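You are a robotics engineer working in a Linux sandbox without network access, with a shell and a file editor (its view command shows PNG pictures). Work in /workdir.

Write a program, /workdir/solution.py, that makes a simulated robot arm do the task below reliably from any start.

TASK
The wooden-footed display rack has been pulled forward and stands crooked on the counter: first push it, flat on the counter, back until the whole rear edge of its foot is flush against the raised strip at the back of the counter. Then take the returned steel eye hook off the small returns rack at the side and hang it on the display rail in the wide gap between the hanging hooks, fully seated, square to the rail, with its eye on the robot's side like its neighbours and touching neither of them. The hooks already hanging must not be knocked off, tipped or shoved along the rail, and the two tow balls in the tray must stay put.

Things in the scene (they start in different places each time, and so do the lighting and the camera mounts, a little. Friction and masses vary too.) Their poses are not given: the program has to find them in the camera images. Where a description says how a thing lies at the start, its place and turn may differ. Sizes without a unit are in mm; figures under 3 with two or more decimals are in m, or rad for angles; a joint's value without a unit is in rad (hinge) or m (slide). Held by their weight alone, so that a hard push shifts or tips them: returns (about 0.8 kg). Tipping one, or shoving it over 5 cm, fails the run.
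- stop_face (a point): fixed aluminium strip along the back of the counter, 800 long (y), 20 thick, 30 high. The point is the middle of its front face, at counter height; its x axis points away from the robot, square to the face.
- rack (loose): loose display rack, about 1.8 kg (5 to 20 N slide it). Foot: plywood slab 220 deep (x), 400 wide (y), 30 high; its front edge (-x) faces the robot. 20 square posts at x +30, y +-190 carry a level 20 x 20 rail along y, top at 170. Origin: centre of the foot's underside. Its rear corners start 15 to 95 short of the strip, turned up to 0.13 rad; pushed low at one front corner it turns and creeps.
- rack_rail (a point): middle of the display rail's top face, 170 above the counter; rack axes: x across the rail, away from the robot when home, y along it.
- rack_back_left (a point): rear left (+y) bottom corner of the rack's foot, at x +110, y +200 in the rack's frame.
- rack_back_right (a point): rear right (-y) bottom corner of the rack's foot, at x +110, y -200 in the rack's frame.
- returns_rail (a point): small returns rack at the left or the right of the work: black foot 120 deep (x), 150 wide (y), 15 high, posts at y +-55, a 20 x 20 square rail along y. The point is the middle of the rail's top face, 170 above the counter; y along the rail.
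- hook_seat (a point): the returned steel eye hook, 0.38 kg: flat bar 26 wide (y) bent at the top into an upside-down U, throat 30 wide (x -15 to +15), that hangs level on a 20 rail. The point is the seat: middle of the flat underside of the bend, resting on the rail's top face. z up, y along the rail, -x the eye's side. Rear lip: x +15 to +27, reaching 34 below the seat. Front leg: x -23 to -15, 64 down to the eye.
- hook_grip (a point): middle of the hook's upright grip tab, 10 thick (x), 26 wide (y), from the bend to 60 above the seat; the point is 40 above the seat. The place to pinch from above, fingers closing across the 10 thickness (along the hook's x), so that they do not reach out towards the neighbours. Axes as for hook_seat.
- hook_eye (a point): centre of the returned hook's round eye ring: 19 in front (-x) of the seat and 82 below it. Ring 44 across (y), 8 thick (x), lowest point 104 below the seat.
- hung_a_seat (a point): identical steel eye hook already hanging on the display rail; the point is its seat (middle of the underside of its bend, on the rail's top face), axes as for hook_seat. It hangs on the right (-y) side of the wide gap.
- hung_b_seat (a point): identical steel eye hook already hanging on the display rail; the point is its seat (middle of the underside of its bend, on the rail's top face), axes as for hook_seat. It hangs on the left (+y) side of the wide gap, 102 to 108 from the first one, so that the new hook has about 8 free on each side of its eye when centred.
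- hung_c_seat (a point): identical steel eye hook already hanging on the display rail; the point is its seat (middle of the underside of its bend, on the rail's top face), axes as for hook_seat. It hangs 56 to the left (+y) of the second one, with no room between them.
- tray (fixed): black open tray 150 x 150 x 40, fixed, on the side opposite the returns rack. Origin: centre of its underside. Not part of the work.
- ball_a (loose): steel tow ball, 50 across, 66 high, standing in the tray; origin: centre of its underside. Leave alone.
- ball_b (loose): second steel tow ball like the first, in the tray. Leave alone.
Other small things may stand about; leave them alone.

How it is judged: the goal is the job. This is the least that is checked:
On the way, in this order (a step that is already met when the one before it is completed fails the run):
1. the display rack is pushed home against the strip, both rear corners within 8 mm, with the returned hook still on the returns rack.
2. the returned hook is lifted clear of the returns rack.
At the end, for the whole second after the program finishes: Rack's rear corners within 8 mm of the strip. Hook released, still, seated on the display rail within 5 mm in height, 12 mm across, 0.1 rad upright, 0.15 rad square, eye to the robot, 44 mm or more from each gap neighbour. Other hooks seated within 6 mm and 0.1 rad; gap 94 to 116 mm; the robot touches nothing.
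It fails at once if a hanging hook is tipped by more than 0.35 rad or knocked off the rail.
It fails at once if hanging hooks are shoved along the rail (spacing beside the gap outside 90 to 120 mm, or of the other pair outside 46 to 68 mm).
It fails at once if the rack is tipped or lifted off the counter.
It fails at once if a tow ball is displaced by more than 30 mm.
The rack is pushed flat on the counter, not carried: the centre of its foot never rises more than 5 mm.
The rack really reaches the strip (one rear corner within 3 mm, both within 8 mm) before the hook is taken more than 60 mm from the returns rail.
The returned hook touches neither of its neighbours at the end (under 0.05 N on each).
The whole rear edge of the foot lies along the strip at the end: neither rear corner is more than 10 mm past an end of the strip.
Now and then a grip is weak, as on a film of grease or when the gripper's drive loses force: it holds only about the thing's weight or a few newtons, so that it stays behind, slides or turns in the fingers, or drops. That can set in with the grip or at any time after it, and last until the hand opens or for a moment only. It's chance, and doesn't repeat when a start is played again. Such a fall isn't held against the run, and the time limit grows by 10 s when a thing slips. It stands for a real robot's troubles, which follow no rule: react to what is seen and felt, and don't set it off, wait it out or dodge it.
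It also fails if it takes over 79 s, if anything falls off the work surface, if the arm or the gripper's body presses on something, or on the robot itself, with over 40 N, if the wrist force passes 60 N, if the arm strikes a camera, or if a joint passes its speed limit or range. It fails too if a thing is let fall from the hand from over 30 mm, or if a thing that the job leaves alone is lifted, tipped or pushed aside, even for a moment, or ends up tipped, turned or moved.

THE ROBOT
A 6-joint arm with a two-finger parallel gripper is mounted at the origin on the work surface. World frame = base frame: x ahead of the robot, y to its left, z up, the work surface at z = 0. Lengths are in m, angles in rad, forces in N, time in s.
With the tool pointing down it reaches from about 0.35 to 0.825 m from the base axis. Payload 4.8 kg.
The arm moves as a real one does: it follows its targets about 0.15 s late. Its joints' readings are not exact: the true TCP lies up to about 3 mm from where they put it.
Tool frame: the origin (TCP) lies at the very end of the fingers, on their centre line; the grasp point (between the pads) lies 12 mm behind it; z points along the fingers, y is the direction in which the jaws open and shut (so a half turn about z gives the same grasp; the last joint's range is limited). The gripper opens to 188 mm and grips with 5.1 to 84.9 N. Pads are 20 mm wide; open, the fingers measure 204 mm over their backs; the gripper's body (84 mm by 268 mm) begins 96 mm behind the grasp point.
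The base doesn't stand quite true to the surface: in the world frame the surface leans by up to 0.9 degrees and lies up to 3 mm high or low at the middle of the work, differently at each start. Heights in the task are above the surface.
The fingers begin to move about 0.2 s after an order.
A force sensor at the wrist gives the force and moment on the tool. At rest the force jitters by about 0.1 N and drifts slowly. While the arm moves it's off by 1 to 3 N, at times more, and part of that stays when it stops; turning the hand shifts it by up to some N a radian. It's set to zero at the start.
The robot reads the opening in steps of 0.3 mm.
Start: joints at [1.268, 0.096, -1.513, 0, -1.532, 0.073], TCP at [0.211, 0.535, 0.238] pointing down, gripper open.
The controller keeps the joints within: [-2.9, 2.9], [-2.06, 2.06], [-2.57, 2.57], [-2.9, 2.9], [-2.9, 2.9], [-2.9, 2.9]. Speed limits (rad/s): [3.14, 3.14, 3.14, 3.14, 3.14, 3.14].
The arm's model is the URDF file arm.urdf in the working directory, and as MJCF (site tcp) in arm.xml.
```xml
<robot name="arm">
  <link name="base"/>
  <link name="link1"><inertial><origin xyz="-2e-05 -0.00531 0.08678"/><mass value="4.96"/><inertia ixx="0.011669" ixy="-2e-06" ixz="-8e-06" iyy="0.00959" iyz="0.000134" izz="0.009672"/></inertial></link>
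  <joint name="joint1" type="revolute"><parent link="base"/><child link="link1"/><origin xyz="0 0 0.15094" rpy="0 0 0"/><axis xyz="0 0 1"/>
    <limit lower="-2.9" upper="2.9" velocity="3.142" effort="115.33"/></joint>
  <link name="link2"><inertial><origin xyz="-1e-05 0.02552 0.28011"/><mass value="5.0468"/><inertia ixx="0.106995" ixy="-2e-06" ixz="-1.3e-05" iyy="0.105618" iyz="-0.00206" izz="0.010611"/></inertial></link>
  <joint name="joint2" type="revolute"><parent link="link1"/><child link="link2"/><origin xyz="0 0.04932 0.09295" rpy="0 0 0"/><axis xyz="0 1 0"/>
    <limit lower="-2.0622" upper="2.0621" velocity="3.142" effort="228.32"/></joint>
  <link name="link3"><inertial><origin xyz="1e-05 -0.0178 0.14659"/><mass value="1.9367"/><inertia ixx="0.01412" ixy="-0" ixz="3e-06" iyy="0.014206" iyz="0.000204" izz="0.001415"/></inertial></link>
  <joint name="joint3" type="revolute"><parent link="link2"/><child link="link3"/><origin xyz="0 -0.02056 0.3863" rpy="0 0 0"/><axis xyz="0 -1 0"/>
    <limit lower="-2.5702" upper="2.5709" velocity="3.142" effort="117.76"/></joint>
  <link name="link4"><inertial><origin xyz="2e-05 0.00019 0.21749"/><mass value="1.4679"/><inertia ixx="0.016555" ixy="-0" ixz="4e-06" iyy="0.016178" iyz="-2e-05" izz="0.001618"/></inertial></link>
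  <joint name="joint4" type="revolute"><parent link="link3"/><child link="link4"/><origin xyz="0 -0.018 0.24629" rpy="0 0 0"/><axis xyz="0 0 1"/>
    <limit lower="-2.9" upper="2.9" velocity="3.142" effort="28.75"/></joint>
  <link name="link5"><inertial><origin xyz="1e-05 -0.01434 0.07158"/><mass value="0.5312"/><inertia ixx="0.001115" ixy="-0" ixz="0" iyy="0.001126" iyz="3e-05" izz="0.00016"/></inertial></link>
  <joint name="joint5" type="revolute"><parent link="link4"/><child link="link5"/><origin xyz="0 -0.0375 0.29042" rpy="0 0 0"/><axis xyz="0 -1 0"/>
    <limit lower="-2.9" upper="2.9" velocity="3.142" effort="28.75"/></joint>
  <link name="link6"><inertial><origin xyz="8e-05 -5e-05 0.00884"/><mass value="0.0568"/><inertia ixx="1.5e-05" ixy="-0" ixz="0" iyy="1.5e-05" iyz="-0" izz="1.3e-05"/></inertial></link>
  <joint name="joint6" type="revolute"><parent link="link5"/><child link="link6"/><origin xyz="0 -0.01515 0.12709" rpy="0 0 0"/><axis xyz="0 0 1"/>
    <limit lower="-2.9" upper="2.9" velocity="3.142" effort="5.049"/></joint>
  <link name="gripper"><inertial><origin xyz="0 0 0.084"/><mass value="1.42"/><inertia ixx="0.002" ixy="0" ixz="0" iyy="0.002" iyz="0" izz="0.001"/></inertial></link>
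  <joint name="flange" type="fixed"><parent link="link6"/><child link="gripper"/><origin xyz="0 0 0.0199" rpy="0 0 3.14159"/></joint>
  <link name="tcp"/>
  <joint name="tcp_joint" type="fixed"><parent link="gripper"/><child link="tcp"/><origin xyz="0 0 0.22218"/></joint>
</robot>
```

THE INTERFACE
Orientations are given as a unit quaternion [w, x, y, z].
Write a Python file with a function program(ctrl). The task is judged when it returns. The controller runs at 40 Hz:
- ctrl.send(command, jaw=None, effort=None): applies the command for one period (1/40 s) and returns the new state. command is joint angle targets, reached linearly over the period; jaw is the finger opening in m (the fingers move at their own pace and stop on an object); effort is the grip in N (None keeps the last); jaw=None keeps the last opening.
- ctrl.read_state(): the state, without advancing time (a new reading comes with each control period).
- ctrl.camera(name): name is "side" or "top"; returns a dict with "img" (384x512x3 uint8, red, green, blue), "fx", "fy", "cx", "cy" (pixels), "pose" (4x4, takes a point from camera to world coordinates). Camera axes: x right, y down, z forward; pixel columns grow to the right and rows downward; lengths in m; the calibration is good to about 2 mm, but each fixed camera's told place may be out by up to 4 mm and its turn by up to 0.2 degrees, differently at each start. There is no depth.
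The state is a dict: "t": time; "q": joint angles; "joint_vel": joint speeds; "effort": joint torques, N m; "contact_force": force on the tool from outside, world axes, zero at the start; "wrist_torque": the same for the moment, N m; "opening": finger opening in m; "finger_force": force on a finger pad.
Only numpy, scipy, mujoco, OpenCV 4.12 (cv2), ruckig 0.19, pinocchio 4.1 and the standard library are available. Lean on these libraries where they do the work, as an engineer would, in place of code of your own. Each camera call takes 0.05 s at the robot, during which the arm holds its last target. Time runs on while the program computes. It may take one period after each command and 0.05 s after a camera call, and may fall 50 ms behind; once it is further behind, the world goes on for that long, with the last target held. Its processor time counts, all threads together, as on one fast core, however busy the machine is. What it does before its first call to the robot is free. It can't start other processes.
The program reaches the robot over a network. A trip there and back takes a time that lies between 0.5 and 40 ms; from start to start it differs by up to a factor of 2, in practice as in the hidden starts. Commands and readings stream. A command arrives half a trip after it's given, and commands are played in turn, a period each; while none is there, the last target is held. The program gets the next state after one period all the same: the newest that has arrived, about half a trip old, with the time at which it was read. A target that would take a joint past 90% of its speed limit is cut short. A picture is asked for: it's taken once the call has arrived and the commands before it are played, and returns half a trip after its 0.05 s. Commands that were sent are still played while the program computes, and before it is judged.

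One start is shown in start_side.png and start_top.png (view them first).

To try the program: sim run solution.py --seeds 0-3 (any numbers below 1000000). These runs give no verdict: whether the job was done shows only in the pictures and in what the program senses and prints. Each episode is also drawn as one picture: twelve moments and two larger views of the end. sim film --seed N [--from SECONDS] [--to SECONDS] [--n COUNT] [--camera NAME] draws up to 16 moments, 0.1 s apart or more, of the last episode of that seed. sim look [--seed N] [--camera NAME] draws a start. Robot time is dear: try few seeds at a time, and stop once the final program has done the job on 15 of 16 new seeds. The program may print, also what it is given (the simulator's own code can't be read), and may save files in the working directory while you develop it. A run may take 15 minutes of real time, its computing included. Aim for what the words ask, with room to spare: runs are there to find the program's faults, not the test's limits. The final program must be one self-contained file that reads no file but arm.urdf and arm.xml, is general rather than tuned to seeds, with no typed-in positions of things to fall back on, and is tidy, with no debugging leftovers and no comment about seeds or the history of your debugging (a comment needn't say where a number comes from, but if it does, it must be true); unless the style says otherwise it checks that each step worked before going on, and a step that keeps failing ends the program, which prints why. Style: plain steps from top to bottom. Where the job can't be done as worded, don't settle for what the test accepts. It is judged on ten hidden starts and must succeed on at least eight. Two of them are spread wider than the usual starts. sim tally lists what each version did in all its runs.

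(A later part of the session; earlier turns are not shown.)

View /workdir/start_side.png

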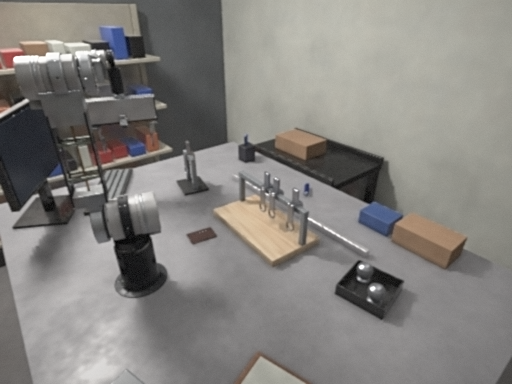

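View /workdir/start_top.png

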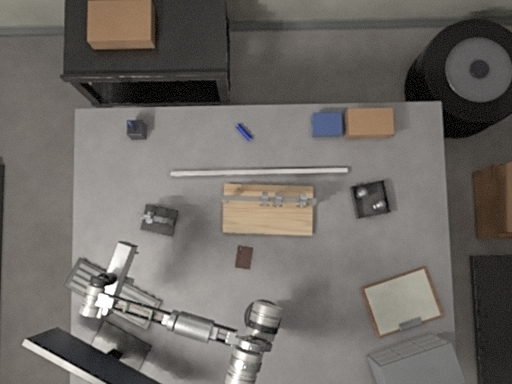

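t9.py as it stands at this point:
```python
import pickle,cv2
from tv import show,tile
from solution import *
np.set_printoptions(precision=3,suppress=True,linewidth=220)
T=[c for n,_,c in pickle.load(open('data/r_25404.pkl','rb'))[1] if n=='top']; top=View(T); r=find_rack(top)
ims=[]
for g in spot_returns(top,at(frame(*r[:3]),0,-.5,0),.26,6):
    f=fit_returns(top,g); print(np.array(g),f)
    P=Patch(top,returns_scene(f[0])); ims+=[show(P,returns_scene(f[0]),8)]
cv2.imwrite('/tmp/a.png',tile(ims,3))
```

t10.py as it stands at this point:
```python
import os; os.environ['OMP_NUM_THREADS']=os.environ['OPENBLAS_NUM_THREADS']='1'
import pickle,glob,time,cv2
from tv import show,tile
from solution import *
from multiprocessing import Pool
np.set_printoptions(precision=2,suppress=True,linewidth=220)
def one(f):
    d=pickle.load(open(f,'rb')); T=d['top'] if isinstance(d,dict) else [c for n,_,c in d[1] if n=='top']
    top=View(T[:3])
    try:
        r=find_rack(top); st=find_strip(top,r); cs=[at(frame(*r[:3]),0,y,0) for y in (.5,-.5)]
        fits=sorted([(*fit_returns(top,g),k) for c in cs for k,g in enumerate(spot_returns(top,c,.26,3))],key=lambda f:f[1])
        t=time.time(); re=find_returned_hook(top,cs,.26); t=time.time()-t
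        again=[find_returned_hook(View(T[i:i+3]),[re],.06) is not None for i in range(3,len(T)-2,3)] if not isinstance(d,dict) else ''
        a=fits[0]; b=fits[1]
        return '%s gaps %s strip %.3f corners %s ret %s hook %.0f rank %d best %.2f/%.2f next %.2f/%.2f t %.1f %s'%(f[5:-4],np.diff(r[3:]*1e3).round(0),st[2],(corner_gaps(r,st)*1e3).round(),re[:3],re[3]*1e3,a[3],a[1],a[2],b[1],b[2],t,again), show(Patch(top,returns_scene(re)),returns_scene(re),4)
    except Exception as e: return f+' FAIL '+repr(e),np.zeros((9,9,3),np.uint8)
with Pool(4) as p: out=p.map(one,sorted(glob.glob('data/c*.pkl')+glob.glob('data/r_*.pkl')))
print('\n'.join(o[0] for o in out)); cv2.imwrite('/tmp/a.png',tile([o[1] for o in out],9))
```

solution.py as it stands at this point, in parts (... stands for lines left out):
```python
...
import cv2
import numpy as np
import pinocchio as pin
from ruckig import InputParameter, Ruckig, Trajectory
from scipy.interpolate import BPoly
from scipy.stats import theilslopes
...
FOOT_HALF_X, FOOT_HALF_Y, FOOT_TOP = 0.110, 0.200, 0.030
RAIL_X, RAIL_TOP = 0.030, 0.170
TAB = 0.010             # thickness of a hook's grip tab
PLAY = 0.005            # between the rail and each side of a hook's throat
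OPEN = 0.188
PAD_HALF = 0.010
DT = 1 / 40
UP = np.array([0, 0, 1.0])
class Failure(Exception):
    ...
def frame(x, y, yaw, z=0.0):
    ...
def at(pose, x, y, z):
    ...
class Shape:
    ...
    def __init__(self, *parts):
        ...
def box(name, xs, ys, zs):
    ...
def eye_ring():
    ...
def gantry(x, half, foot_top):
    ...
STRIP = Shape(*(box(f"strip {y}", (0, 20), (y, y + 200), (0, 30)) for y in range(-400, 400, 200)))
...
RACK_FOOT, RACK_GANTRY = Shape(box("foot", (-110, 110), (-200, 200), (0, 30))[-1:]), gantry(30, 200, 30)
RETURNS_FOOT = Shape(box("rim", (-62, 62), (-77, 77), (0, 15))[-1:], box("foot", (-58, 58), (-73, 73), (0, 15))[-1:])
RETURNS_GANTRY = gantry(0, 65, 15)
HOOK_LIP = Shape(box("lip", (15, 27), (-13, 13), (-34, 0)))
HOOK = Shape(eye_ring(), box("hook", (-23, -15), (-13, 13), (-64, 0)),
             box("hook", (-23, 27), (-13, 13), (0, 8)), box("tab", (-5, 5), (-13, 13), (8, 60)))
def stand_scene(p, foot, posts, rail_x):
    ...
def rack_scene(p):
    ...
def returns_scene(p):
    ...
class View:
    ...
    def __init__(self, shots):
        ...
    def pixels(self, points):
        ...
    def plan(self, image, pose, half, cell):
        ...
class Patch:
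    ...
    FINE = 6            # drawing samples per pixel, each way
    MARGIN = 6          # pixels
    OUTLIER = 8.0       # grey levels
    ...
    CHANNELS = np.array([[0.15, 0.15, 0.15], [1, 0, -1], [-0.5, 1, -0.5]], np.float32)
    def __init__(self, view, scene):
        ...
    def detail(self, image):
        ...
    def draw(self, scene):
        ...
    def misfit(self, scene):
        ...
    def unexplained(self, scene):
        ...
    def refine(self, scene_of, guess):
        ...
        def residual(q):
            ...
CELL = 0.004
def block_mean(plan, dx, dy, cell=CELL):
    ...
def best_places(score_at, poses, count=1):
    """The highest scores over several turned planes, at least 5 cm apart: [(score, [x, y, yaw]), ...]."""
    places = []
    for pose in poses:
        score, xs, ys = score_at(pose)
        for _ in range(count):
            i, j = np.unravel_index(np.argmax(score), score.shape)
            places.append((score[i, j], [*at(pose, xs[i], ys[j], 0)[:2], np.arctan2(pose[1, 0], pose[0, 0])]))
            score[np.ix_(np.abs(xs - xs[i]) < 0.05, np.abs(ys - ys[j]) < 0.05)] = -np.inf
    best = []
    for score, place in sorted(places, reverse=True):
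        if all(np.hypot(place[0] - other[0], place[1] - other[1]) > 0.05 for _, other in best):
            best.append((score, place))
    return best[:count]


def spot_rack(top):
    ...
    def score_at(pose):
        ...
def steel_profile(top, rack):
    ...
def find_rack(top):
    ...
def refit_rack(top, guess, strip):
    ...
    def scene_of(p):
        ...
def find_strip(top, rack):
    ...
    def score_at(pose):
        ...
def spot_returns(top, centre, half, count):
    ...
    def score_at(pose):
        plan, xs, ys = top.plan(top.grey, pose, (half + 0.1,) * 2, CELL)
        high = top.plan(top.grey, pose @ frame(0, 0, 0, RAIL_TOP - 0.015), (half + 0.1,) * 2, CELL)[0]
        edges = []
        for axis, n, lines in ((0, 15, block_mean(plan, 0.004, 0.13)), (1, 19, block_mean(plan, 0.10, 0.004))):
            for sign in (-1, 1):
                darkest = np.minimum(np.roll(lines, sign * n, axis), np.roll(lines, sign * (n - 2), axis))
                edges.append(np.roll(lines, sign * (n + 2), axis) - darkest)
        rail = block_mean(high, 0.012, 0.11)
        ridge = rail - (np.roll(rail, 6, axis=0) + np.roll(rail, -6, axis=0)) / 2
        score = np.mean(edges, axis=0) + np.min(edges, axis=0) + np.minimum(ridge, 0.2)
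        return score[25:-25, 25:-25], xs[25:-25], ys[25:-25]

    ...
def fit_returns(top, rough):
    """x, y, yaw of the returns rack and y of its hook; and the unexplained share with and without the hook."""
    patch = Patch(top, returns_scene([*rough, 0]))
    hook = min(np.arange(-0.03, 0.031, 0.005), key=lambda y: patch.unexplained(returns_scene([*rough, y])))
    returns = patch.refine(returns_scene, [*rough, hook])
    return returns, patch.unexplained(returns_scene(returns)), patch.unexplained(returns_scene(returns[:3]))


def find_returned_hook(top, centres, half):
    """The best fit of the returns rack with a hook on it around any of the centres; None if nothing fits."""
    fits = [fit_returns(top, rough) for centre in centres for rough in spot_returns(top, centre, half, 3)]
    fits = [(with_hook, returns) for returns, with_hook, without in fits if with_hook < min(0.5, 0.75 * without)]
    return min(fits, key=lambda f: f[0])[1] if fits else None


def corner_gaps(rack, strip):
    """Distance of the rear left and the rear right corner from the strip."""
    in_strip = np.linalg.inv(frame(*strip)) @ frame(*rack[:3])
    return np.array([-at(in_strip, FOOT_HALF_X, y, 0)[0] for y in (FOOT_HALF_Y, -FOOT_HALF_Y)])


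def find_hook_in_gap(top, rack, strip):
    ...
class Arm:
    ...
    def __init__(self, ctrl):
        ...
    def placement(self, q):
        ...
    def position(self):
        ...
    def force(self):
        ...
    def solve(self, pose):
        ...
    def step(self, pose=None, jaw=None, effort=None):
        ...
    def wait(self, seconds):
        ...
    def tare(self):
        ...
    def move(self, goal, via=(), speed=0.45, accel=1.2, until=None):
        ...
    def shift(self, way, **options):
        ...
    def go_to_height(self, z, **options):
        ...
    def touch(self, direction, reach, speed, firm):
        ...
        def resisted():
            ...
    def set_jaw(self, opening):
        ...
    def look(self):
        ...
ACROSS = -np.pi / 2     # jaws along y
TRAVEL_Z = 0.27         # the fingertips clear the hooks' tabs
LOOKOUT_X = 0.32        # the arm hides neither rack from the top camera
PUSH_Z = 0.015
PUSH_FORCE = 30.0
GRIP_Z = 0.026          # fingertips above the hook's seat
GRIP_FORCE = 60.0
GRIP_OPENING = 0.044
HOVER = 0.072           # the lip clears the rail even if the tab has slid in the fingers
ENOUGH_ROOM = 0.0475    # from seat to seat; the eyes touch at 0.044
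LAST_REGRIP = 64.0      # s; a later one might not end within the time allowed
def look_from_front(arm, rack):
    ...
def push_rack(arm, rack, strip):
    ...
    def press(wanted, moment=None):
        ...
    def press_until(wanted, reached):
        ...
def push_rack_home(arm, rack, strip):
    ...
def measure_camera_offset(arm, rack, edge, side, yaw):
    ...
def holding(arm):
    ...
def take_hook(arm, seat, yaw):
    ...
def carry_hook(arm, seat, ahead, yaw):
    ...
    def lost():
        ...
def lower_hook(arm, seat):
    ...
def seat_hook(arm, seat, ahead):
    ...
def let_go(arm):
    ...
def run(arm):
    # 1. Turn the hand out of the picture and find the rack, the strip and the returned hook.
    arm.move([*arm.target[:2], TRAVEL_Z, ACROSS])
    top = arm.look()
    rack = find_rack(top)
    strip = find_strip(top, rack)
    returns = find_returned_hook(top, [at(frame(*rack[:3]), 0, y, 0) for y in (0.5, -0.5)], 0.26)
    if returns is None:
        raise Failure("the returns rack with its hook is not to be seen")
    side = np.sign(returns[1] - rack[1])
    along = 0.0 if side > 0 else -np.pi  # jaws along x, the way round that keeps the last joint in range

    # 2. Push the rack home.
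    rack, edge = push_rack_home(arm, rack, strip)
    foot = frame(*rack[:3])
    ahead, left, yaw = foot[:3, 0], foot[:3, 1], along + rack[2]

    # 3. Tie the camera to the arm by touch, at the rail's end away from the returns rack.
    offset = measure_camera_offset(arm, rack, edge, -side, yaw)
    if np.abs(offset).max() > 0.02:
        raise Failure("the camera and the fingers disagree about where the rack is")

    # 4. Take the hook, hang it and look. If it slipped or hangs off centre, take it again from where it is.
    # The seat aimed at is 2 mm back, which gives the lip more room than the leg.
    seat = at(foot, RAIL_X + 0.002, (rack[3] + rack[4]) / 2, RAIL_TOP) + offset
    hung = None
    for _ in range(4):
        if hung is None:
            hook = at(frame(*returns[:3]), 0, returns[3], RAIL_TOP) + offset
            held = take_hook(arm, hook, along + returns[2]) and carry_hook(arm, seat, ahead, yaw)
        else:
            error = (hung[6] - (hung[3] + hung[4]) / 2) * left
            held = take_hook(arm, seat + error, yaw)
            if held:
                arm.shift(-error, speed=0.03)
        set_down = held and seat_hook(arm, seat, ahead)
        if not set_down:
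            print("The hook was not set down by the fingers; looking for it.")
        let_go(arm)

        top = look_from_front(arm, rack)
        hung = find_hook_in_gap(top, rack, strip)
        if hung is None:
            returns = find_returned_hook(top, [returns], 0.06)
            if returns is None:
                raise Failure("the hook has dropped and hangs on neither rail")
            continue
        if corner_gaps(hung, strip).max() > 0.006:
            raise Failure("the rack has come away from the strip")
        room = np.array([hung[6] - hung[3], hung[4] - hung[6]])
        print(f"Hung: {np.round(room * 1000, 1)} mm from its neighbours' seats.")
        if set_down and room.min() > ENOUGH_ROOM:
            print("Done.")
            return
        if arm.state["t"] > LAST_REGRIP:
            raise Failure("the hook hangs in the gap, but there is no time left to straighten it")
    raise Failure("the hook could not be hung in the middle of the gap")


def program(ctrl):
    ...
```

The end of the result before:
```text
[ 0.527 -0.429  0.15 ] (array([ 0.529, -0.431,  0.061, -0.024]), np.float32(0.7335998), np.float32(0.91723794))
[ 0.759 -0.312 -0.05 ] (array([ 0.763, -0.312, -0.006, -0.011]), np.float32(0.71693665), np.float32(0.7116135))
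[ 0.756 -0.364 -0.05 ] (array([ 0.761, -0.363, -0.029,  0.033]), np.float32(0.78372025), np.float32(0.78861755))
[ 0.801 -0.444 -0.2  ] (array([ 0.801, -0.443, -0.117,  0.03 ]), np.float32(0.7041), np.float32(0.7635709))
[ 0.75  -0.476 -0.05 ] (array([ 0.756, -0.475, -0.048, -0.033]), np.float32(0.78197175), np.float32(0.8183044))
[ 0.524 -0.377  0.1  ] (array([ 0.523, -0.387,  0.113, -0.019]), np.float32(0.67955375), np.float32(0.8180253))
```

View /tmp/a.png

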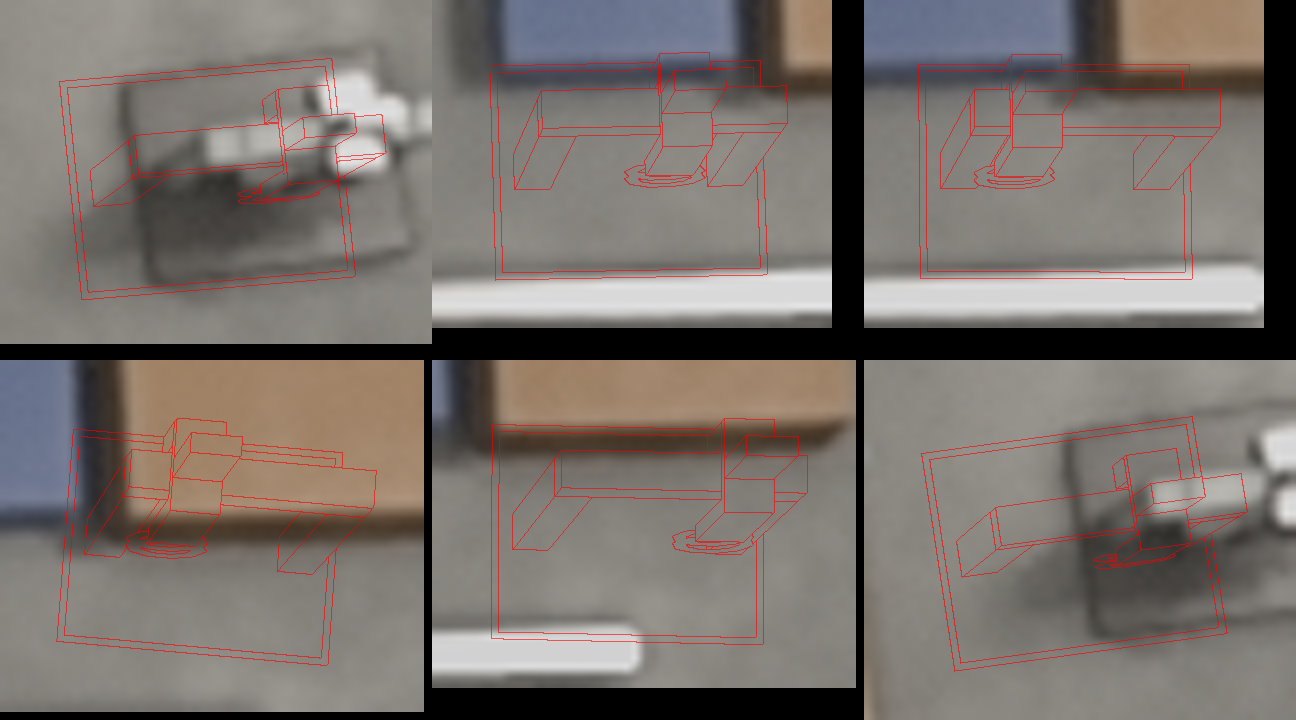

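```bash
cd /workdir; python - <<'E'
s=open('solution.py').read()
def R(a,b):
    global s
    assert s.count(a)==1,a; s=s.replace(a,b)
R('''        for axis, n, lines in ((0, 15, block_mean(plan, 0.004, 0.13)), (1, 19, block_mean(plan, 0.10, 0.004))):
            for sign in (-1, 1):
                darkest = np.minimum(np.roll(lines, sign * n, axis), np.roll(lines, sign * (n - 2), axis))
                edges.append(np.roll(lines, sign * (n + 2), axis) - darkest)
''','''        for axis, cells, extent in ((0, 15, (0, 0.13)), (1, 19, (0.10, 0))):
            for sign in (-1, 1):
                inner, rim, outer = (np.roll(plan, sign * (cells + k), axis) for k in (-2, 0, 2))
                edges.append(block_mean(np.clip(outer - np.minimum(inner, rim), 0, 0.2), *extent))
''')
R("np.minimum(ridge, 0.2)","0.5 * np.minimum(ridge, 0.2)")
R("at least 5 cm apart","at least 2 cm apart")
R("np.abs(xs - xs[i]) < 0.05, np.abs(ys - ys[j]) < 0.05","np.abs(xs - xs[i]) < 0.02, np.abs(ys - ys[j]) < 0.02")
R("other[1]) > 0.05","other[1]) > 0.02")
R('''def find_returned_hook(top, centres, half):
    """The best fit of the returns rack with a hook on it around any of the centres; None if nothing fits."""
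    fits = [fit_returns(top, rough) for centre in centres for rough in spot_returns(top, centre, half, 3)]
''','''def find_returned_hook(top, guesses):
    """The best fit of the returns rack with a hook on it near any of the rough poses; None if nothing fits."""
    fits = [fit_returns(top, rough) for rough in guesses]
''')
R('''    returns = find_returned_hook(top, [at(frame(*rack[:3]), 0, y, 0) for y in (0.5, -0.5)], 0.26)
''','''    beside = [at(frame(*rack[:3]), 0, y, 0) for y in (0.5, -0.5)]
    returns = find_returned_hook(top, [rough for centre in beside for rough in spot_returns(top, centre, 0.26, 6)])
''')
R("find_returned_hook(top, [returns], 0.06)","find_returned_hook(top, spot_returns(top, returns, 0.02, 1))")
open('solution.py','w').write(s)
t=open('t10.py').read()
t=t.replace("spot_returns(top,c,.26,3)","spot_returns(top,c,.26,6)").replace("find_returned_hook(top,cs,.26)","find_returned_hook(top,[g for c in cs for g in spot_returns(top,c,.26,6)])").replace("find_returned_hook(View(T[i:i+3]),[re],.06)","find_returned_hook(View(T[i:i+3]),spot_returns(View(T[i:i+3]),re,.02,1))")
t=t.replace("'%s gaps %s strip %.3f corners %s ret","'%s ret").replace("np.diff(r[3:]*1e3).round(0),st[2],(corner_gaps(r,st)*1e3).round(),","").replace("glob.glob('data/c*.pkl')","glob.glob('data/[cs]*.pkl')")
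open('t10.py','w').write(t)
E
python t10.py > /tmp/o.txt; grep -c . /tmp/o.txt; grep -E "FAIL|^r_|rank [1-9]|best 0.[3-9]" /tmp/o.txt; python t9.py
```

View /tmp/a.png

```text
97
c002682 ret [ 0.41  0.5  -0.22] hook -4 rank 0 best 0.40/0.83 next 0.71/0.95 t 0.7 
c559805 ret [ 0.55 -0.36  0.09] hook -14 rank 0 best 0.30/0.58 next 0.73/0.75 t 0.7 
r_04146 ret [ 0.49 -0.32 -0.1 ] hook -10 rank 0 best 0.18/0.49 next 0.55/0.87 t 0.7 [True, False]
r_12536 ret [ 0.42  0.41 -0.03] hook 15 rank 0 best 0.14/0.49 next 0.59/0.81 t 0.7 [True, False]
r_21705 ret [ 0.48 -0.36 -0.11] hook 7 rank 0 best 0.15/0.61 next 0.43/0.90 t 0.7 [True, False]
r_25404 ret [ 0.53 -0.47  0.13] hook -12 rank 0 best 0.20/0.76 next 0.68/0.87 t 0.6 []
r_30197 ret [ 0.49  0.39 -0.16] hook 3 rank 0 best 0.15/0.51 next 0.33/0.70 t 0.7 [True, True, False]
r_37649 ret [ 0.55 -0.33 -0.13] hook 1 rank 0 best 0.23/0.51 next 0.52/0.52 t 0.7 [True, False]
r_44379 ret [0.46 0.36 0.21] hook -7 rank 0 best 0.14/0.51 next 0.47/0.80 t 0.7 [True, False]
r_48386 ret [0.44 0.35 0.22] hook -6 rank 0 best 0.10/0.61 next 0.29/0.78 t 0.6 [True, False]
r_48550 ret [ 0.39  0.39 -0.1 ] hook -0 rank 0 best 0.15/0.45 next 0.46/0.75 t 0.7 [True, False]
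r_51785 ret [ 0.44  0.45 -0.22] hook -8 rank 0 best 0.20/0.61 next 0.40/0.82 t 0.7 [True, False]
r_62774 ret [ 0.57 -0.35  0.04] hook -0 rank 0 best 0.17/0.37 next 0.47/0.64 t 0.6 [True, False]
r_62830 ret [ 0.38  0.35 -0.16] hook -4 rank 0 best 0.12/0.52 next 0.68/0.90 t 0.7 [True, False, False]
r_64303 ret [0.36 0.3  0.08] hook -2 rank 0 best 0.24/0.38 next 0.75/0.81 t 0.7 [True, False]
r_65615 ret [ 0.39 -0.31  0.11] hook 9 rank 0 best 0.15/0.51 next 0.51/0.51 t 0.7 [True, False]
r_65685 ret [ 0.54 -0.42 -0.07] hook 8 rank 0 best 0.19/0.49 next 0.67/0.89 t 0.7 [True, False]
r_67228 ret [ 0.52  0.44 -0.03] hook -8 rank 0 best 0.17/0.42 next 0.66/0.85 t 0.7 [True, False]
r_67280 ret [ 0.46 -0.41 -0.21] hook -1 rank 0 best 0.18/0.49 next 0.54/0.56 t 0.7 [True, True, False]
r_71619 ret [0.43 0.48 0.25] hook -2 rank 0 best 0.22/0.46 next 0.51/0.74 t 0.8 [True, False]
r_79314 ret [0.48 0.46 0.21] hook -2 rank 0 best 0.14/0.45 next 0.68/0.84 t 0.7 [True, False, False]
r_83785 ret [ 0.48 -0.5   0.07] hook -5 rank 0 best 0.16/0.42 next 0.56/0.82 t 0.7 [True, False]
r_86896 ret [ 0.45 -0.46  0.  ] hook -14 rank 0 best 0.13/0.46 next 0.45/0.79 t 0.7 [True, True, False]
r_93331 ret [ 0.52 -0.48 -0.16] hook -1 rank 0 best 0.18/0.47 next 0.57/0.78 t 0.7 [True, False]
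r_94133 ret [0.45 0.47 0.03] hook -6 rank 0 best 0.10/0.43 next 0.60/0.87 t 0.7 [True, False]
[ 0.533 -0.469  0.15 ] (array([ 0.534, -0.466,  0.13 , -0.012]), np.float32(0.20270632), np.float32(0.7601428))
[ 0.53  -0.439 -0.1  ] (array([ 0.53 , -0.432, -0.069, -0.023]), np.float32(0.7073787), np.float32(0.8531463))
[ 0.534 -0.418  0.   ] (array([ 0.531, -0.424, -0.028, -0.029]), np.float32(0.7121977), np.float32(0.89094776))
[ 0.555 -0.471 -0.25 ] (array([ 0.551, -0.479, -0.237, -0.012]), np.float32(0.690372), np.float32(0.8861715))
[ 0.523 -0.398  0.2  ] (array([ 0.524, -0.397,  0.144, -0.02 ]), np.float32(0.7923965), np.float32(0.8706536))
[ 0.549 -0.494 -0.4  ] (array([ 0.548, -0.491, -0.275, -0.   ]), np.float32(0.67625916), np.float32(0.87065053))
```

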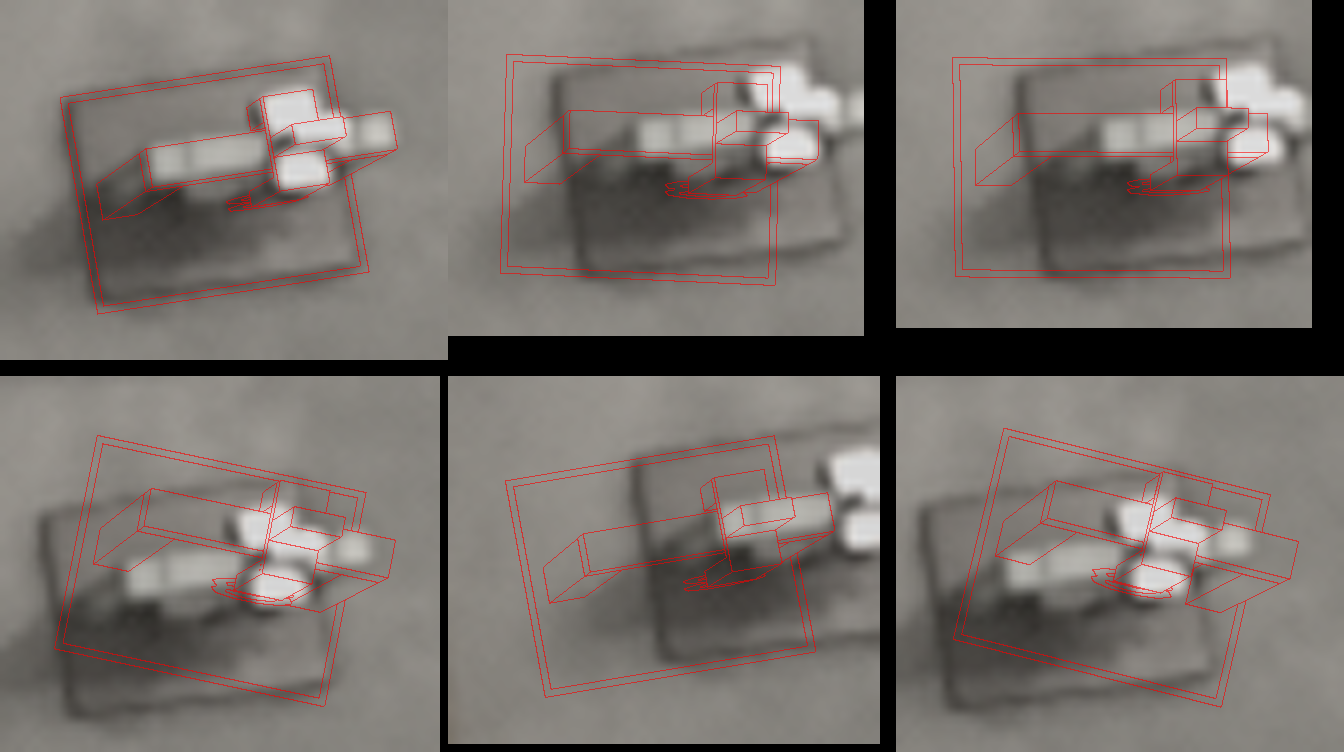

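```bash
cd /workdir; python - <<'E'
s=open('solution.py').read()
a=s.index("    fits = [fit_returns(top, rough) for rough in guesses]"); b=s.index("def corner_gaps")
s=s[:a]+'''    best = min((fit_returns(top, rough) for rough in guesses), key=lambda f: f[1])
    returns, with_hook, without = fit_returns(top, best[0][:3])
    return returns if with_hook < min(0.5, 0.8 * without) else None


'''+s[b:]
open('solution.py','w').write(s)
E
python t10.py > /tmp/o.txt; grep -c FAIL /tmp/o.txt; grep '^r_' /tmp/o.txt | sed 's/.* \[T/[T/' | sort | uniq -c | tail -5; sed -n '/^# -* the steps/,$p' solution.py; awk 'length>120' solution.py
```

```bash
cd /workdir; for r in 102 300-307 308-315; do sim run solution.py --seeds $r | grep -v -e drawn -e printed | sed 's/peaks (.*): //'; done
```

```text
0
      2 [True, False, False]
     17 [True, False]
      3 [True, True, False]
      1 r_25404 ret [ 0.53 -0.47  0.13] hook -12 rank 0 best 0.20/0.76 next 0.68/0.87 t 0.7 []
# ---------------------------------------------------------------- the steps

ACROSS = -np.pi / 2     # jaws along y
TRAVEL_Z = 0.27         # the fingertips clear the hooks' tabs
LOOKOUT_X = 0.32        # the arm hides neither rack from the top camera
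PUSH_Z = 0.015
PUSH_FORCE = 30.0
GRIP_Z = 0.026          # fingertips above the hook's seat
GRIP_FORCE = 60.0
GRIP_OPENING = 0.044
HOVER = 0.072           # the lip clears the rail even if the tab has slid in the fingers
ENOUGH_ROOM = 0.0475    # from seat to seat; the eyes touch at 0.044
LAST_REGRIP = 64.0      # s; a later one might not end within the time allowed


def look_from_front(arm, rack):
    arm.move([LOOKOUT_X, rack[1], TRAVEL_Z, ACROSS])
    return arm.look()


def push_rack(arm, rack, strip):
    """Push the foot home with both spread fingers. Returns a point of its front edge, by touch."""
    ahead, left, _ = frame(*strip)[:3, :3].T
    yaw = ACROSS + strip[2]
    standoff = PAD_HALF + 0.020 + OPEN / 2 * abs(np.sin(rack[2] - strip[2]))
    start = at(frame(*rack[:3]), -FOOT_HALF_X, 0, 0) - standoff * ahead
    home = at(frame(*strip), -2 * FOOT_HALF_X - PAD_HALF, 0, 0)
    arm.step(jaw=OPEN)
    arm.move([*start[:2], TRAVEL_Z, yaw])
    arm.go_to_height(FOOT_TOP + 0.02)
    arm.tare()
    if arm.go_to_height(PUSH_Z, speed=0.04, until=lambda: arm.force[2] > 5):
        raise Failure("something is in the way in front of the rack")

    def press(wanted, moment=None):
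        """One period of pushing. The hand gives way sideways and in height, so as not to pin or lift the foot.

        With a moment given, the hand turns until it feels that moment about the vertical."""
        force, to_go = arm.force, (home - arm.position) @ ahead
        if to_go < -0.025:
            raise Failure("the rack met no strip")
        fastest = np.interp(to_go, [0.010, 0.025], [0.012, 0.035])
        forward = np.clip(0.0015 * (wanted + force @ ahead), -0.012, fastest)
        velocity, turn = forward * ahead, 0.0
        if force @ ahead < -3:
            downforce = 2 if moment is None else 6
            # Pushing makes the arm sag, so the target comes down again as the hand backs off.
            rise = 0.0008 * (force[2] - downforce) + 0.6 * min(forward, 0)
            velocity += 0.0006 * (force @ left) * left + rise * UP
        if moment is not None:
            turn = np.clip(0.03 * (arm.state["wrist_torque"][2] - moment), -0.06, 0.06)
        arm.step(arm.target + DT * np.r_[velocity, turn])

    def press_until(wanted, reached):
        deadline = arm.state["t"] + 12
        while not reached(-arm.force @ ahead):
            if arm.state["t"] > deadline:
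                raise Failure("the pushing force did not settle")
            press(wanted)

    press_until(PUSH_FORCE, lambda force: force > PUSH_FORCE - 3)
    # Leaning on each finger in turn brings home whichever corner lags.
    lean = np.copysign(2.0, arm.state["wrist_torque"][2])
    for moment, seconds in ((lean, 0.6), (-lean, 1.6), (0.0, 0.5)):
        for _ in range(round(seconds / DT)):
            press(PUSH_FORCE, moment)
    press_until(0.0, lambda force: force < 8)
    edge = arm.position + PAD_HALF * ahead
    arm.move([*(edge - 0.035 * ahead)[:2], PUSH_Z + 0.005, yaw], speed=0.1)
    arm.go_to_height(FOOT_TOP + 0.04)
    return edge


def push_rack_home(arm, rack, strip):
    """Push until the picture shows both rear corners at the strip. Returns the rack and its front edge."""
    for _ in range(3):
        edge = push_rack(arm, rack, strip)
        arm.step(jaw=0.0)
        top = look_from_front(arm, rack)
        rack = refit_rack(top, np.r_[spot_rack(top), rack[3:]], strip)
        gaps = corner_gaps(rack, strip)
        print(f"Pushed: the rear corners look {np.round(gaps * 1000, 1)} mm from the strip.")
        if gaps.max() < 0.004:
            return rack, edge
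    raise Failure("the rack does not go flush against the strip")


def measure_camera_offset(arm, rack, edge, side, yaw):
    """What to add to a place seen by the top camera to get the arm's own coordinates for it.

    Depth comes from the pushed edge, height and sideways place from touching one end of the rail."""
    foot = frame(*rack[:3])
    ahead, outward = foot[:3, 0], side * foot[:3, 1]
    depth = (edge - at(foot, -FOOT_HALF_X, 0, 0)) @ ahead * ahead
    end = at(foot, RAIL_X, side * FOOT_HALF_Y, RAIL_TOP) + depth

    arm.set_jaw(0.0)
    arm.move([*(end - 0.008 * outward)[:2], TRAVEL_Z, yaw])
    arm.go_to_height(RAIL_TOP + 0.014)
    arm.tare()
    on_top = arm.touch(-UP, 0.03, speed=0.012, firm=2.0)
    if on_top is None:
        raise Failure("the fingers did not find the top of the rail")
    arm.go_to_height(on_top[2] + 0.008)
    arm.shift((0.008 + PAD_HALF + 0.016) * outward)
    arm.go_to_height(on_top[2] - 0.012)
    arm.tare()
    at_end = arm.touch(-outward, 0.035, speed=0.010, firm=1.5)
    if at_end is None:
        raise Failure("the fingers did not find the end of the rail")
    arm.shift(0.012 * outward)
    arm.step(jaw=GRIP_OPENING)
    arm.go_to_height(TRAVEL_Z)
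    return depth + ((at_end - end) @ outward - PAD_HALF) * outward + (on_top[2] - RAIL_TOP) * UP


def holding(arm):
    return abs(arm.state["opening"] - TAB) < 0.004


def take_hook(arm, seat, yaw):
    """Pinch the tab of the hook with the given seat and raise it a little. Returns whether it came along."""
    arm.set_jaw(GRIP_OPENING)
    arm.move([*seat[:2], TRAVEL_Z, yaw])
    arm.go_to_height(seat[2] + 0.072)
    arm.tare()
    if arm.go_to_height(seat[2] + GRIP_Z, speed=0.04, until=lambda: arm.force[2] > 4):
        print("The fingers came down on the hook.")
        return False
    arm.tare()
    for opening in np.linspace(GRIP_OPENING, 0, 20):
        arm.step(jaw=opening, effort=GRIP_FORCE)
    arm.wait(0.25)
    if not holding(arm):
        print("The fingers did not close on the tab.")
        return False
    arm.shift(0.008 * UP, speed=0.04, accel=0.4)
    weight = -arm.wait(0.4)[2]
    if weight < 2.0 or not holding(arm):
        print("The hook stayed behind.")
        arm.go_to_height(seat[2] + GRIP_Z + 0.002, speed=0.04, accel=0.4)
        return False
    return True


def carry_hook(arm, seat, ahead, yaw):
    """Lift the hook clear and bring it over the seat from the front. Returns whether it is still held."""
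    def lost():
        return not holding(arm)

    if arm.shift(0.135 * UP, speed=0.25, accel=0.6, until=lost):
        return False
    goal = np.r_[seat + (GRIP_Z + HOVER) * UP, yaw]
    front = goal - np.r_[0.13 * ahead, 0]
    midway = np.r_[(arm.target[:2] + front[:2]) / 2, arm.target[2], yaw]
    return not arm.move(goal, via=[midway, front], speed=0.4, accel=0.8, until=lost)


def lower_hook(arm, seat):
    """Lower the hand until the hook meets something. Returns how much too early that was, or None."""
    expected = seat[2] + GRIP_Z
    if arm.target[2] > expected + 0.015:
        if arm.go_to_height(expected + 0.010, speed=0.04, accel=0.4, until=lambda: arm.force[2] > 3):
            return arm.position[2] - expected
    contact = arm.touch(-UP, arm.target[2] - expected + 0.020, speed=0.015, firm=2.5)
    return None if contact is None else contact[2] - expected


def seat_hook(arm, seat, ahead):
    """Set the hook down on the rail. Returns whether it got there in the fingers."""
    arm.tare()
    early = lower_hook(arm, seat)
    if early is not None and early > 0.015 and holding(arm):
        # The lip has landed on the rail or the tab has slid. Either way, feel for the rail's front and try again.
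        print(f"The hook met something {early * 1000:.0f} mm early.")
        arm.go_to_height(arm.position[2] + 0.005, speed=0.05)
        arm.tare()
        contact = arm.touch(ahead, 0.02, speed=0.010, firm=1.5)
        centred = seat if contact is None else contact - PLAY * ahead
        arm.shift((centred - arm.target[:3]) @ ahead * ahead)
        arm.wait(0.3)
        early = lower_hook(arm, seat)
    return early is not None and holding(arm)


def let_go(arm):
    arm.set_jaw(GRIP_OPENING)
    arm.go_to_height(max(TRAVEL_Z, arm.target[2]), speed=0.25)


def run(arm):
    # 1. Turn the hand out of the picture and find the rack, the strip and the returned hook.
    arm.move([*arm.target[:2], TRAVEL_Z, ACROSS])
    top = arm.look()
    rack = find_rack(top)
    strip = find_strip(top, rack)
    beside = [at(frame(*rack[:3]), 0, y, 0) for y in (0.5, -0.5)]
    returns = find_returned_hook(top, [rough for centre in beside for rough in spot_returns(top, centre, 0.26, 6)])
    if returns is None:
        raise Failure("the returns rack with its hook is not to be seen")
    side = np.sign(returns[1] - rack[1])
    along = 0.0 if side > 0 else -np.pi  # jaws along x, the way round that keeps the last joint in range

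    # 2. Push the rack home.
    rack, edge = push_rack_home(arm, rack, strip)
    foot = frame(*rack[:3])
    ahead, left, yaw = foot[:3, 0], foot[:3, 1], along + rack[2]

    # 3. Tie the camera to the arm by touch, at the rail's end away from the returns rack.
    offset = measure_camera_offset(arm, rack, edge, -side, yaw)
    if np.abs(offset).max() > 0.02:
        raise Failure("the camera and the fingers disagree about where the rack is")

    # 4. Take the hook, hang it and look. If it slipped or hangs off centre, take it again from where it is.
    # The seat aimed at is 2 mm back, which gives the lip more room than the leg.
    seat = at(foot, RAIL_X + 0.002, (rack[3] + rack[4]) / 2, RAIL_TOP) + offset
    hung = None
    for _ in range(4):
        if hung is None:
            hook = at(frame(*returns[:3]), 0, returns[3], RAIL_TOP) + offset
            held = take_hook(arm, hook, along + returns[2]) and carry_hook(arm, seat, ahead, yaw)
        else:
            error = (hung[6] - (hung[3] + hung[4]) / 2) * left
            held = take_hook(arm, seat + error, yaw)
            if held:
                arm.shift(-error, speed=0.03)
        set_down = held and seat_hook(arm, seat, ahead)
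        if not set_down:
            print("The hook was not set down by the fingers; looking for it.")
        let_go(arm)

        top = look_from_front(arm, rack)
        hung = find_hook_in_gap(top, rack, strip)
        if hung is None:
            returns = find_returned_hook(top, spot_returns(top, returns, 0.02, 1))
            if returns is None:
                raise Failure("the hook has dropped and hangs on neither rail")
            continue
        if corner_gaps(hung, strip).max() > 0.006:
            raise Failure("the rack has come away from the strip")
        room = np.array([hung[6] - hung[3], hung[4] - hung[6]])
        print(f"Hung: {np.round(room * 1000, 1)} mm from its neighbours' seats.")
        if set_down and room.min() > ENOUGH_ROOM:
            print("Done.")
            return
        if arm.state["t"] > LAST_REGRIP:
            raise Failure("the hook hangs in the gap, but there is no time left to straighten it")
    raise Failure("the hook could not be hung in the middle of the gap")


def program(ctrl):
    try:
        run(Arm(ctrl))
    except Failure as failure:
        print("Stopped:", failure)
```

```text
seed 102: ran (45.1 s, 1.68 s of it while the program computed)
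  {'wrist_N': 31.37, 'joint_speed': 0.59}
    Pushed: the rear corners look [ 1.2 -0.5] mm from the strip.
    Hung: [50.8 52.6] mm from its neighbours' seats.
    Done.
1 run
seed 300: ran (44.91 s, 1.61 s of it while the program computed)
  {'wrist_N': 31.26, 'joint_speed': 0.56}
    Pushed: the rear corners look [0.1 1. ] mm from the strip.
    Hung: [50.6 53.4] mm from its neighbours' seats.
    Done.
seed 301: ran (43.8 s, 1.72 s of it while the program computed)
  {'wrist_N': 31.36, 'joint_speed': 0.52}
    Pushed: the rear corners look [-1.6 -0.9] mm from the strip.
    Hung: [54.6 52.1] mm from its neighbours' seats.
    Done.
seed 302: ran (43.68 s, 1.72 s of it while the program computed)
  {'wrist_N': 31.98, 'joint_speed': 0.53}
    Pushed: the rear corners look [1.4 1.8] mm from the strip.
    Hung: [54.3 53. ] mm from its neighbours' seats.
    Done.
seed 303: ran (44.52 s, 1.67 s of it while the program computed)
  {'wrist_N': 31.08, 'joint_speed': 0.64}
    Pushed: the rear corners look [-1.1  0.3] mm from the strip.
    Hung: [51.5 51.2] mm from its neighbours' seats.
    Done.
seed 304: ran (45.18 s, 1.72 s of it while the program computed)
  {'wrist_N': 30.39, 'joint_speed': 0.55}
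    Pushed: the rear corners look [-0.8 -1. ] mm from the strip.
    Hung: [50.4 51.4] mm from its neighbours' seats.
    Done.
seed 305: ran (45.12 s, 1.81 s of it while the program computed)
  {'wrist_N': 31.09, 'joint_speed': 0.59}
    Pushed: the rear corners look [0.3 0.1] mm from the strip.
    Hung: [50.9 52.2] mm from its neighbours' seats.
    Done.
seed 306: ran (44.05 s, 1.75 s of it while the program computed)
  {'wrist_N': 31.02, 'joint_speed': 0.49}
    Pushed: the rear corners look [-0.1 -0.3] mm from the strip.
    Hung: [50.6 56.7] mm from its neighbours' seats.
    Done.
seed 307: ran (43.68 s, 1.53 s of it while the program computed)
  {'wrist_N': 30.75, 'joint_speed': 0.56}
    Pushed: the rear corners look [-1.  -1.8] mm from the strip.
    Hung: [53.3 53. ] mm from its neighbours' seats.
    Done.
8 run
seed 308: ran (44.77 s, 1.69 s of it while the program computed)
  {'wrist_N': 30.32, 'joint_speed': 0.56}
    Pushed: the rear corners look [1.  1.1] mm from the strip.
    Hung: [52.6 51.3] mm from its neighbours' seats.
    Done.
seed 309: ran (42.29 s, 1.67 s of it while the program computed)
  {'wrist_N': 30.81, 'joint_speed': 0.6}
    Pushed: the rear corners look [0.2 0.7] mm from the strip.
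    Hung: [52.8 54.1] mm from its neighbours' seats.
    Done.
seed 310: ran (44.23 s, 1.75 s of it while the program computed)
  {'wrist_N': 30.63, 'joint_speed': 0.58}
    Pushed: the rear corners look [0.7 1.1] mm from the strip.
    Hung: [53.2 52.2] mm from its neighbours' seats.
    Done.
seed 311: ran (43.48 s, 1.71 s of it while the program computed)
  {'wrist_N': 30.99, 'joint_speed': 0.63}
    Pushed: the rear corners look [0.7 1.6] mm from the strip.
    Hung: [54.  53.6] mm from its neighbours' seats.
    Done.
seed 312: ran (46.03 s, 1.64 s of it while the program computed)
  {'wrist_N': 31.81, 'joint_speed': 0.62}
    Pushed: the rear corners look [-0.8 -1.1] mm from the strip.
    Hung: [53.3 48.7] mm from its neighbours' seats.
    Done.
seed 313: ran (45.56 s, 1.73 s of it while the program computed)
  {'wrist_N': 30.92, 'joint_speed': 0.56}
    Pushed: the rear corners look [0.4 1.8] mm from the strip.
    Hung: [51. 52.] mm from its neighbours' seats.
    Done.
seed 314: ran (44.54 s, 1.64 s of it while the program computed)
  {'wrist_N': 30.58, 'joint_speed': 0.63}
    Pushed: the rear corners look [-0.   0.3] mm from the strip.
    Hung: [50.4 56.5] mm from its neighbours' seats.
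    Done.
seed 315: ran (44.08 s, 1.71 s of it while the program computed)
  {'wrist_N': 31.67, 'joint_speed': 0.5}
    Pushed: the rear corners look [-0.7 -1.1] mm from the strip.
    Hung: [53.3 54. ] mm from its neighbours' seats.
    Done.
8 run
```

```bash
cd /workdir; python - <<'E'
import cv2,glob,numpy as np
ims=[]
for s in range(300,316):
    im=cv2.imread(sorted(glob.glob(f'pics/film_*_{s}.png'))[-1])[675+160:675+360,600+190:600+480]
    im=cv2.resize(im,None,fx=1.7,fy=1.7,interpolation=cv2.INTER_CUBIC); im=np.clip(im*(125/im.mean()),0,255).astype(np.uint8); cv2.putText(im,str(s),(5,22),0,.7,(0,0,255),2); ims.append(im)
cv2.imwrite('/tmp/a.png',np.vstack([np.hstack(ims[i:i+4]) for i in range(0,16,4)]))
E
sim tally | tail -30; mkdir -p scratch; mv t*.py dev*.py vis.py arm.py body.py exp1.py run1.py wrap.py inj.py cap.py mont.py plot.py data scratch/; ls
```

View /tmp/a.png

```text
versions 1-7: 32 runs
version 8, dev_slide.py: 1 runs, on seeds 14; peak wrist force 31 N, highest fall 1 mm, largest shift of a thing to be left alone 0 mm
version 9, dev_seat.py: 1 runs, on seeds 15; peak wrist force 32 N, highest fall 54 mm, largest shift of a thing to be left alone 0 mm
version 10, dev_xerr.py: 1 runs, on seeds 16; peak wrist force 31 N, highest fall 0 mm, largest shift of a thing to be left alone 0 mm
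version 11, dev_yerr.py: 1 runs, on seeds 17; peak wrist force 31 N, highest fall 0 mm, largest shift of a thing to be left alone 0 mm
version 12, dev_transit.py: 1 runs, on seeds 18; peak wrist force 31 N, highest fall 172 mm, largest shift of a thing to be left alone 0 mm
version 13, dev_seat.py: 1 runs, on seeds 19; peak wrist force 31 N, highest fall 52 mm, largest shift of a thing to be left alone 0 mm
version 14, dev_slide.py: 1 runs, on seeds 20; peak wrist force 31 N, highest fall 108 mm, largest shift of a thing to be left alone 0 mm
version 15, dev_xerr.py: 1 runs, on seeds 21; peak wrist force 30 N, highest fall 0 mm, largest shift of a thing to be left alone 0 mm
version 16, solution.py: 16 runs, on seeds 100-115; peak wrist force 32 N, highest fall 0 mm, largest shift of a thing to be left alone 0 mm
version 17, dev.py: 1 runs, on seeds 102; peak wrist force 0 N, highest fall 0 mm, largest shift of a thing to be left alone 0 mm
version 18, cap.py: 60 runs, on seeds 200-259; peak wrist force 2 N, highest fall 0 mm, largest shift of a thing to be left alone 0 mm
version 19, solution.py as it stands: 17 runs, on seeds 102,300-315; peak wrist force 32 N, highest fall 0 mm, largest shift of a thing to be left alone 0 mm
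arm.urdf
arm.xml
pics
scratch
solution.py
start_side.png
start_top.png
```

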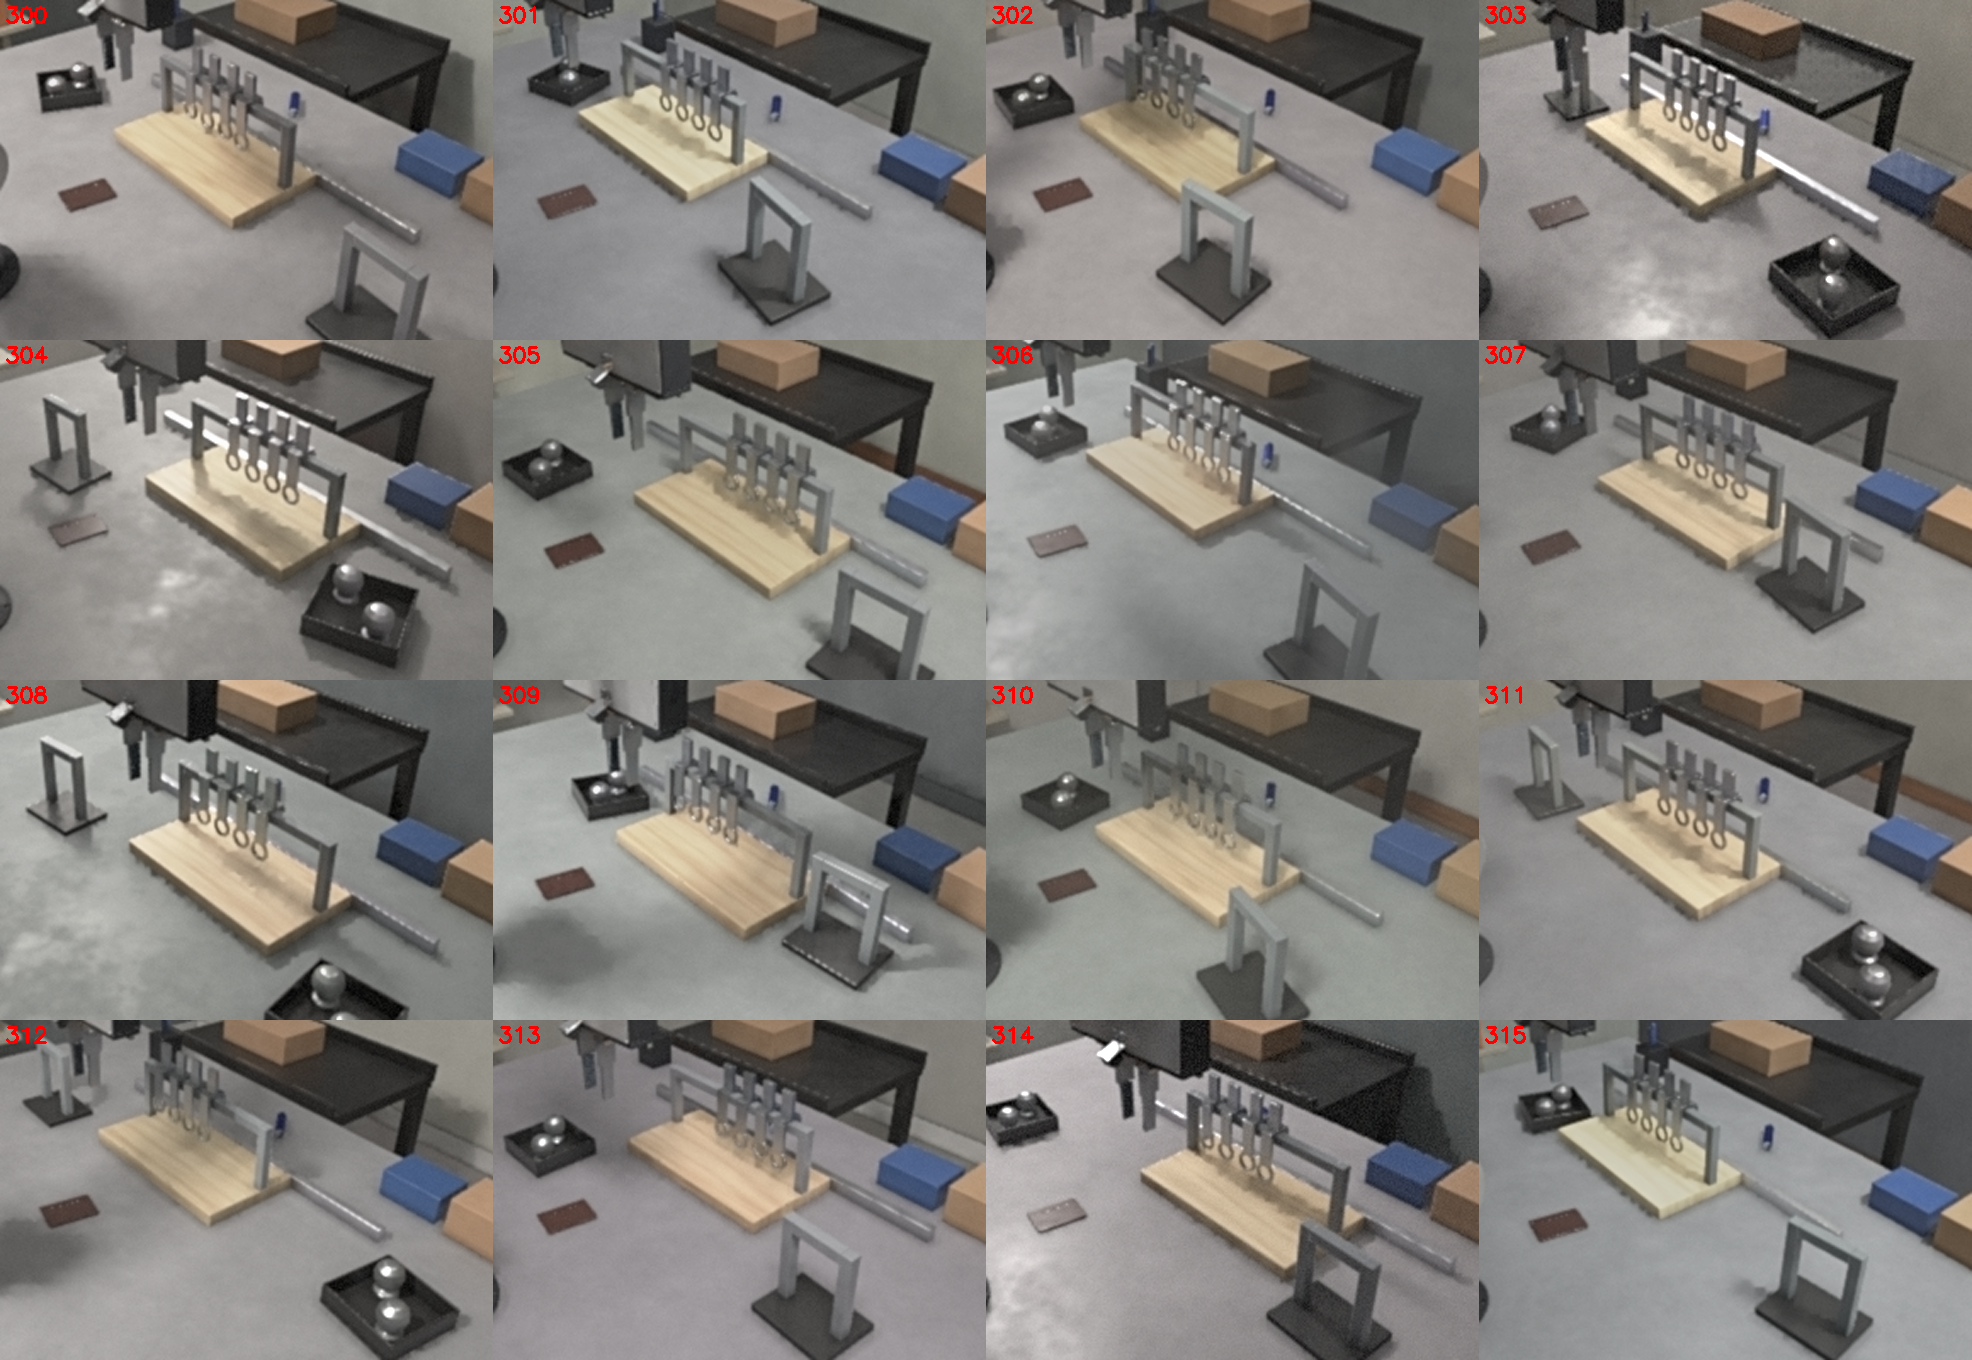

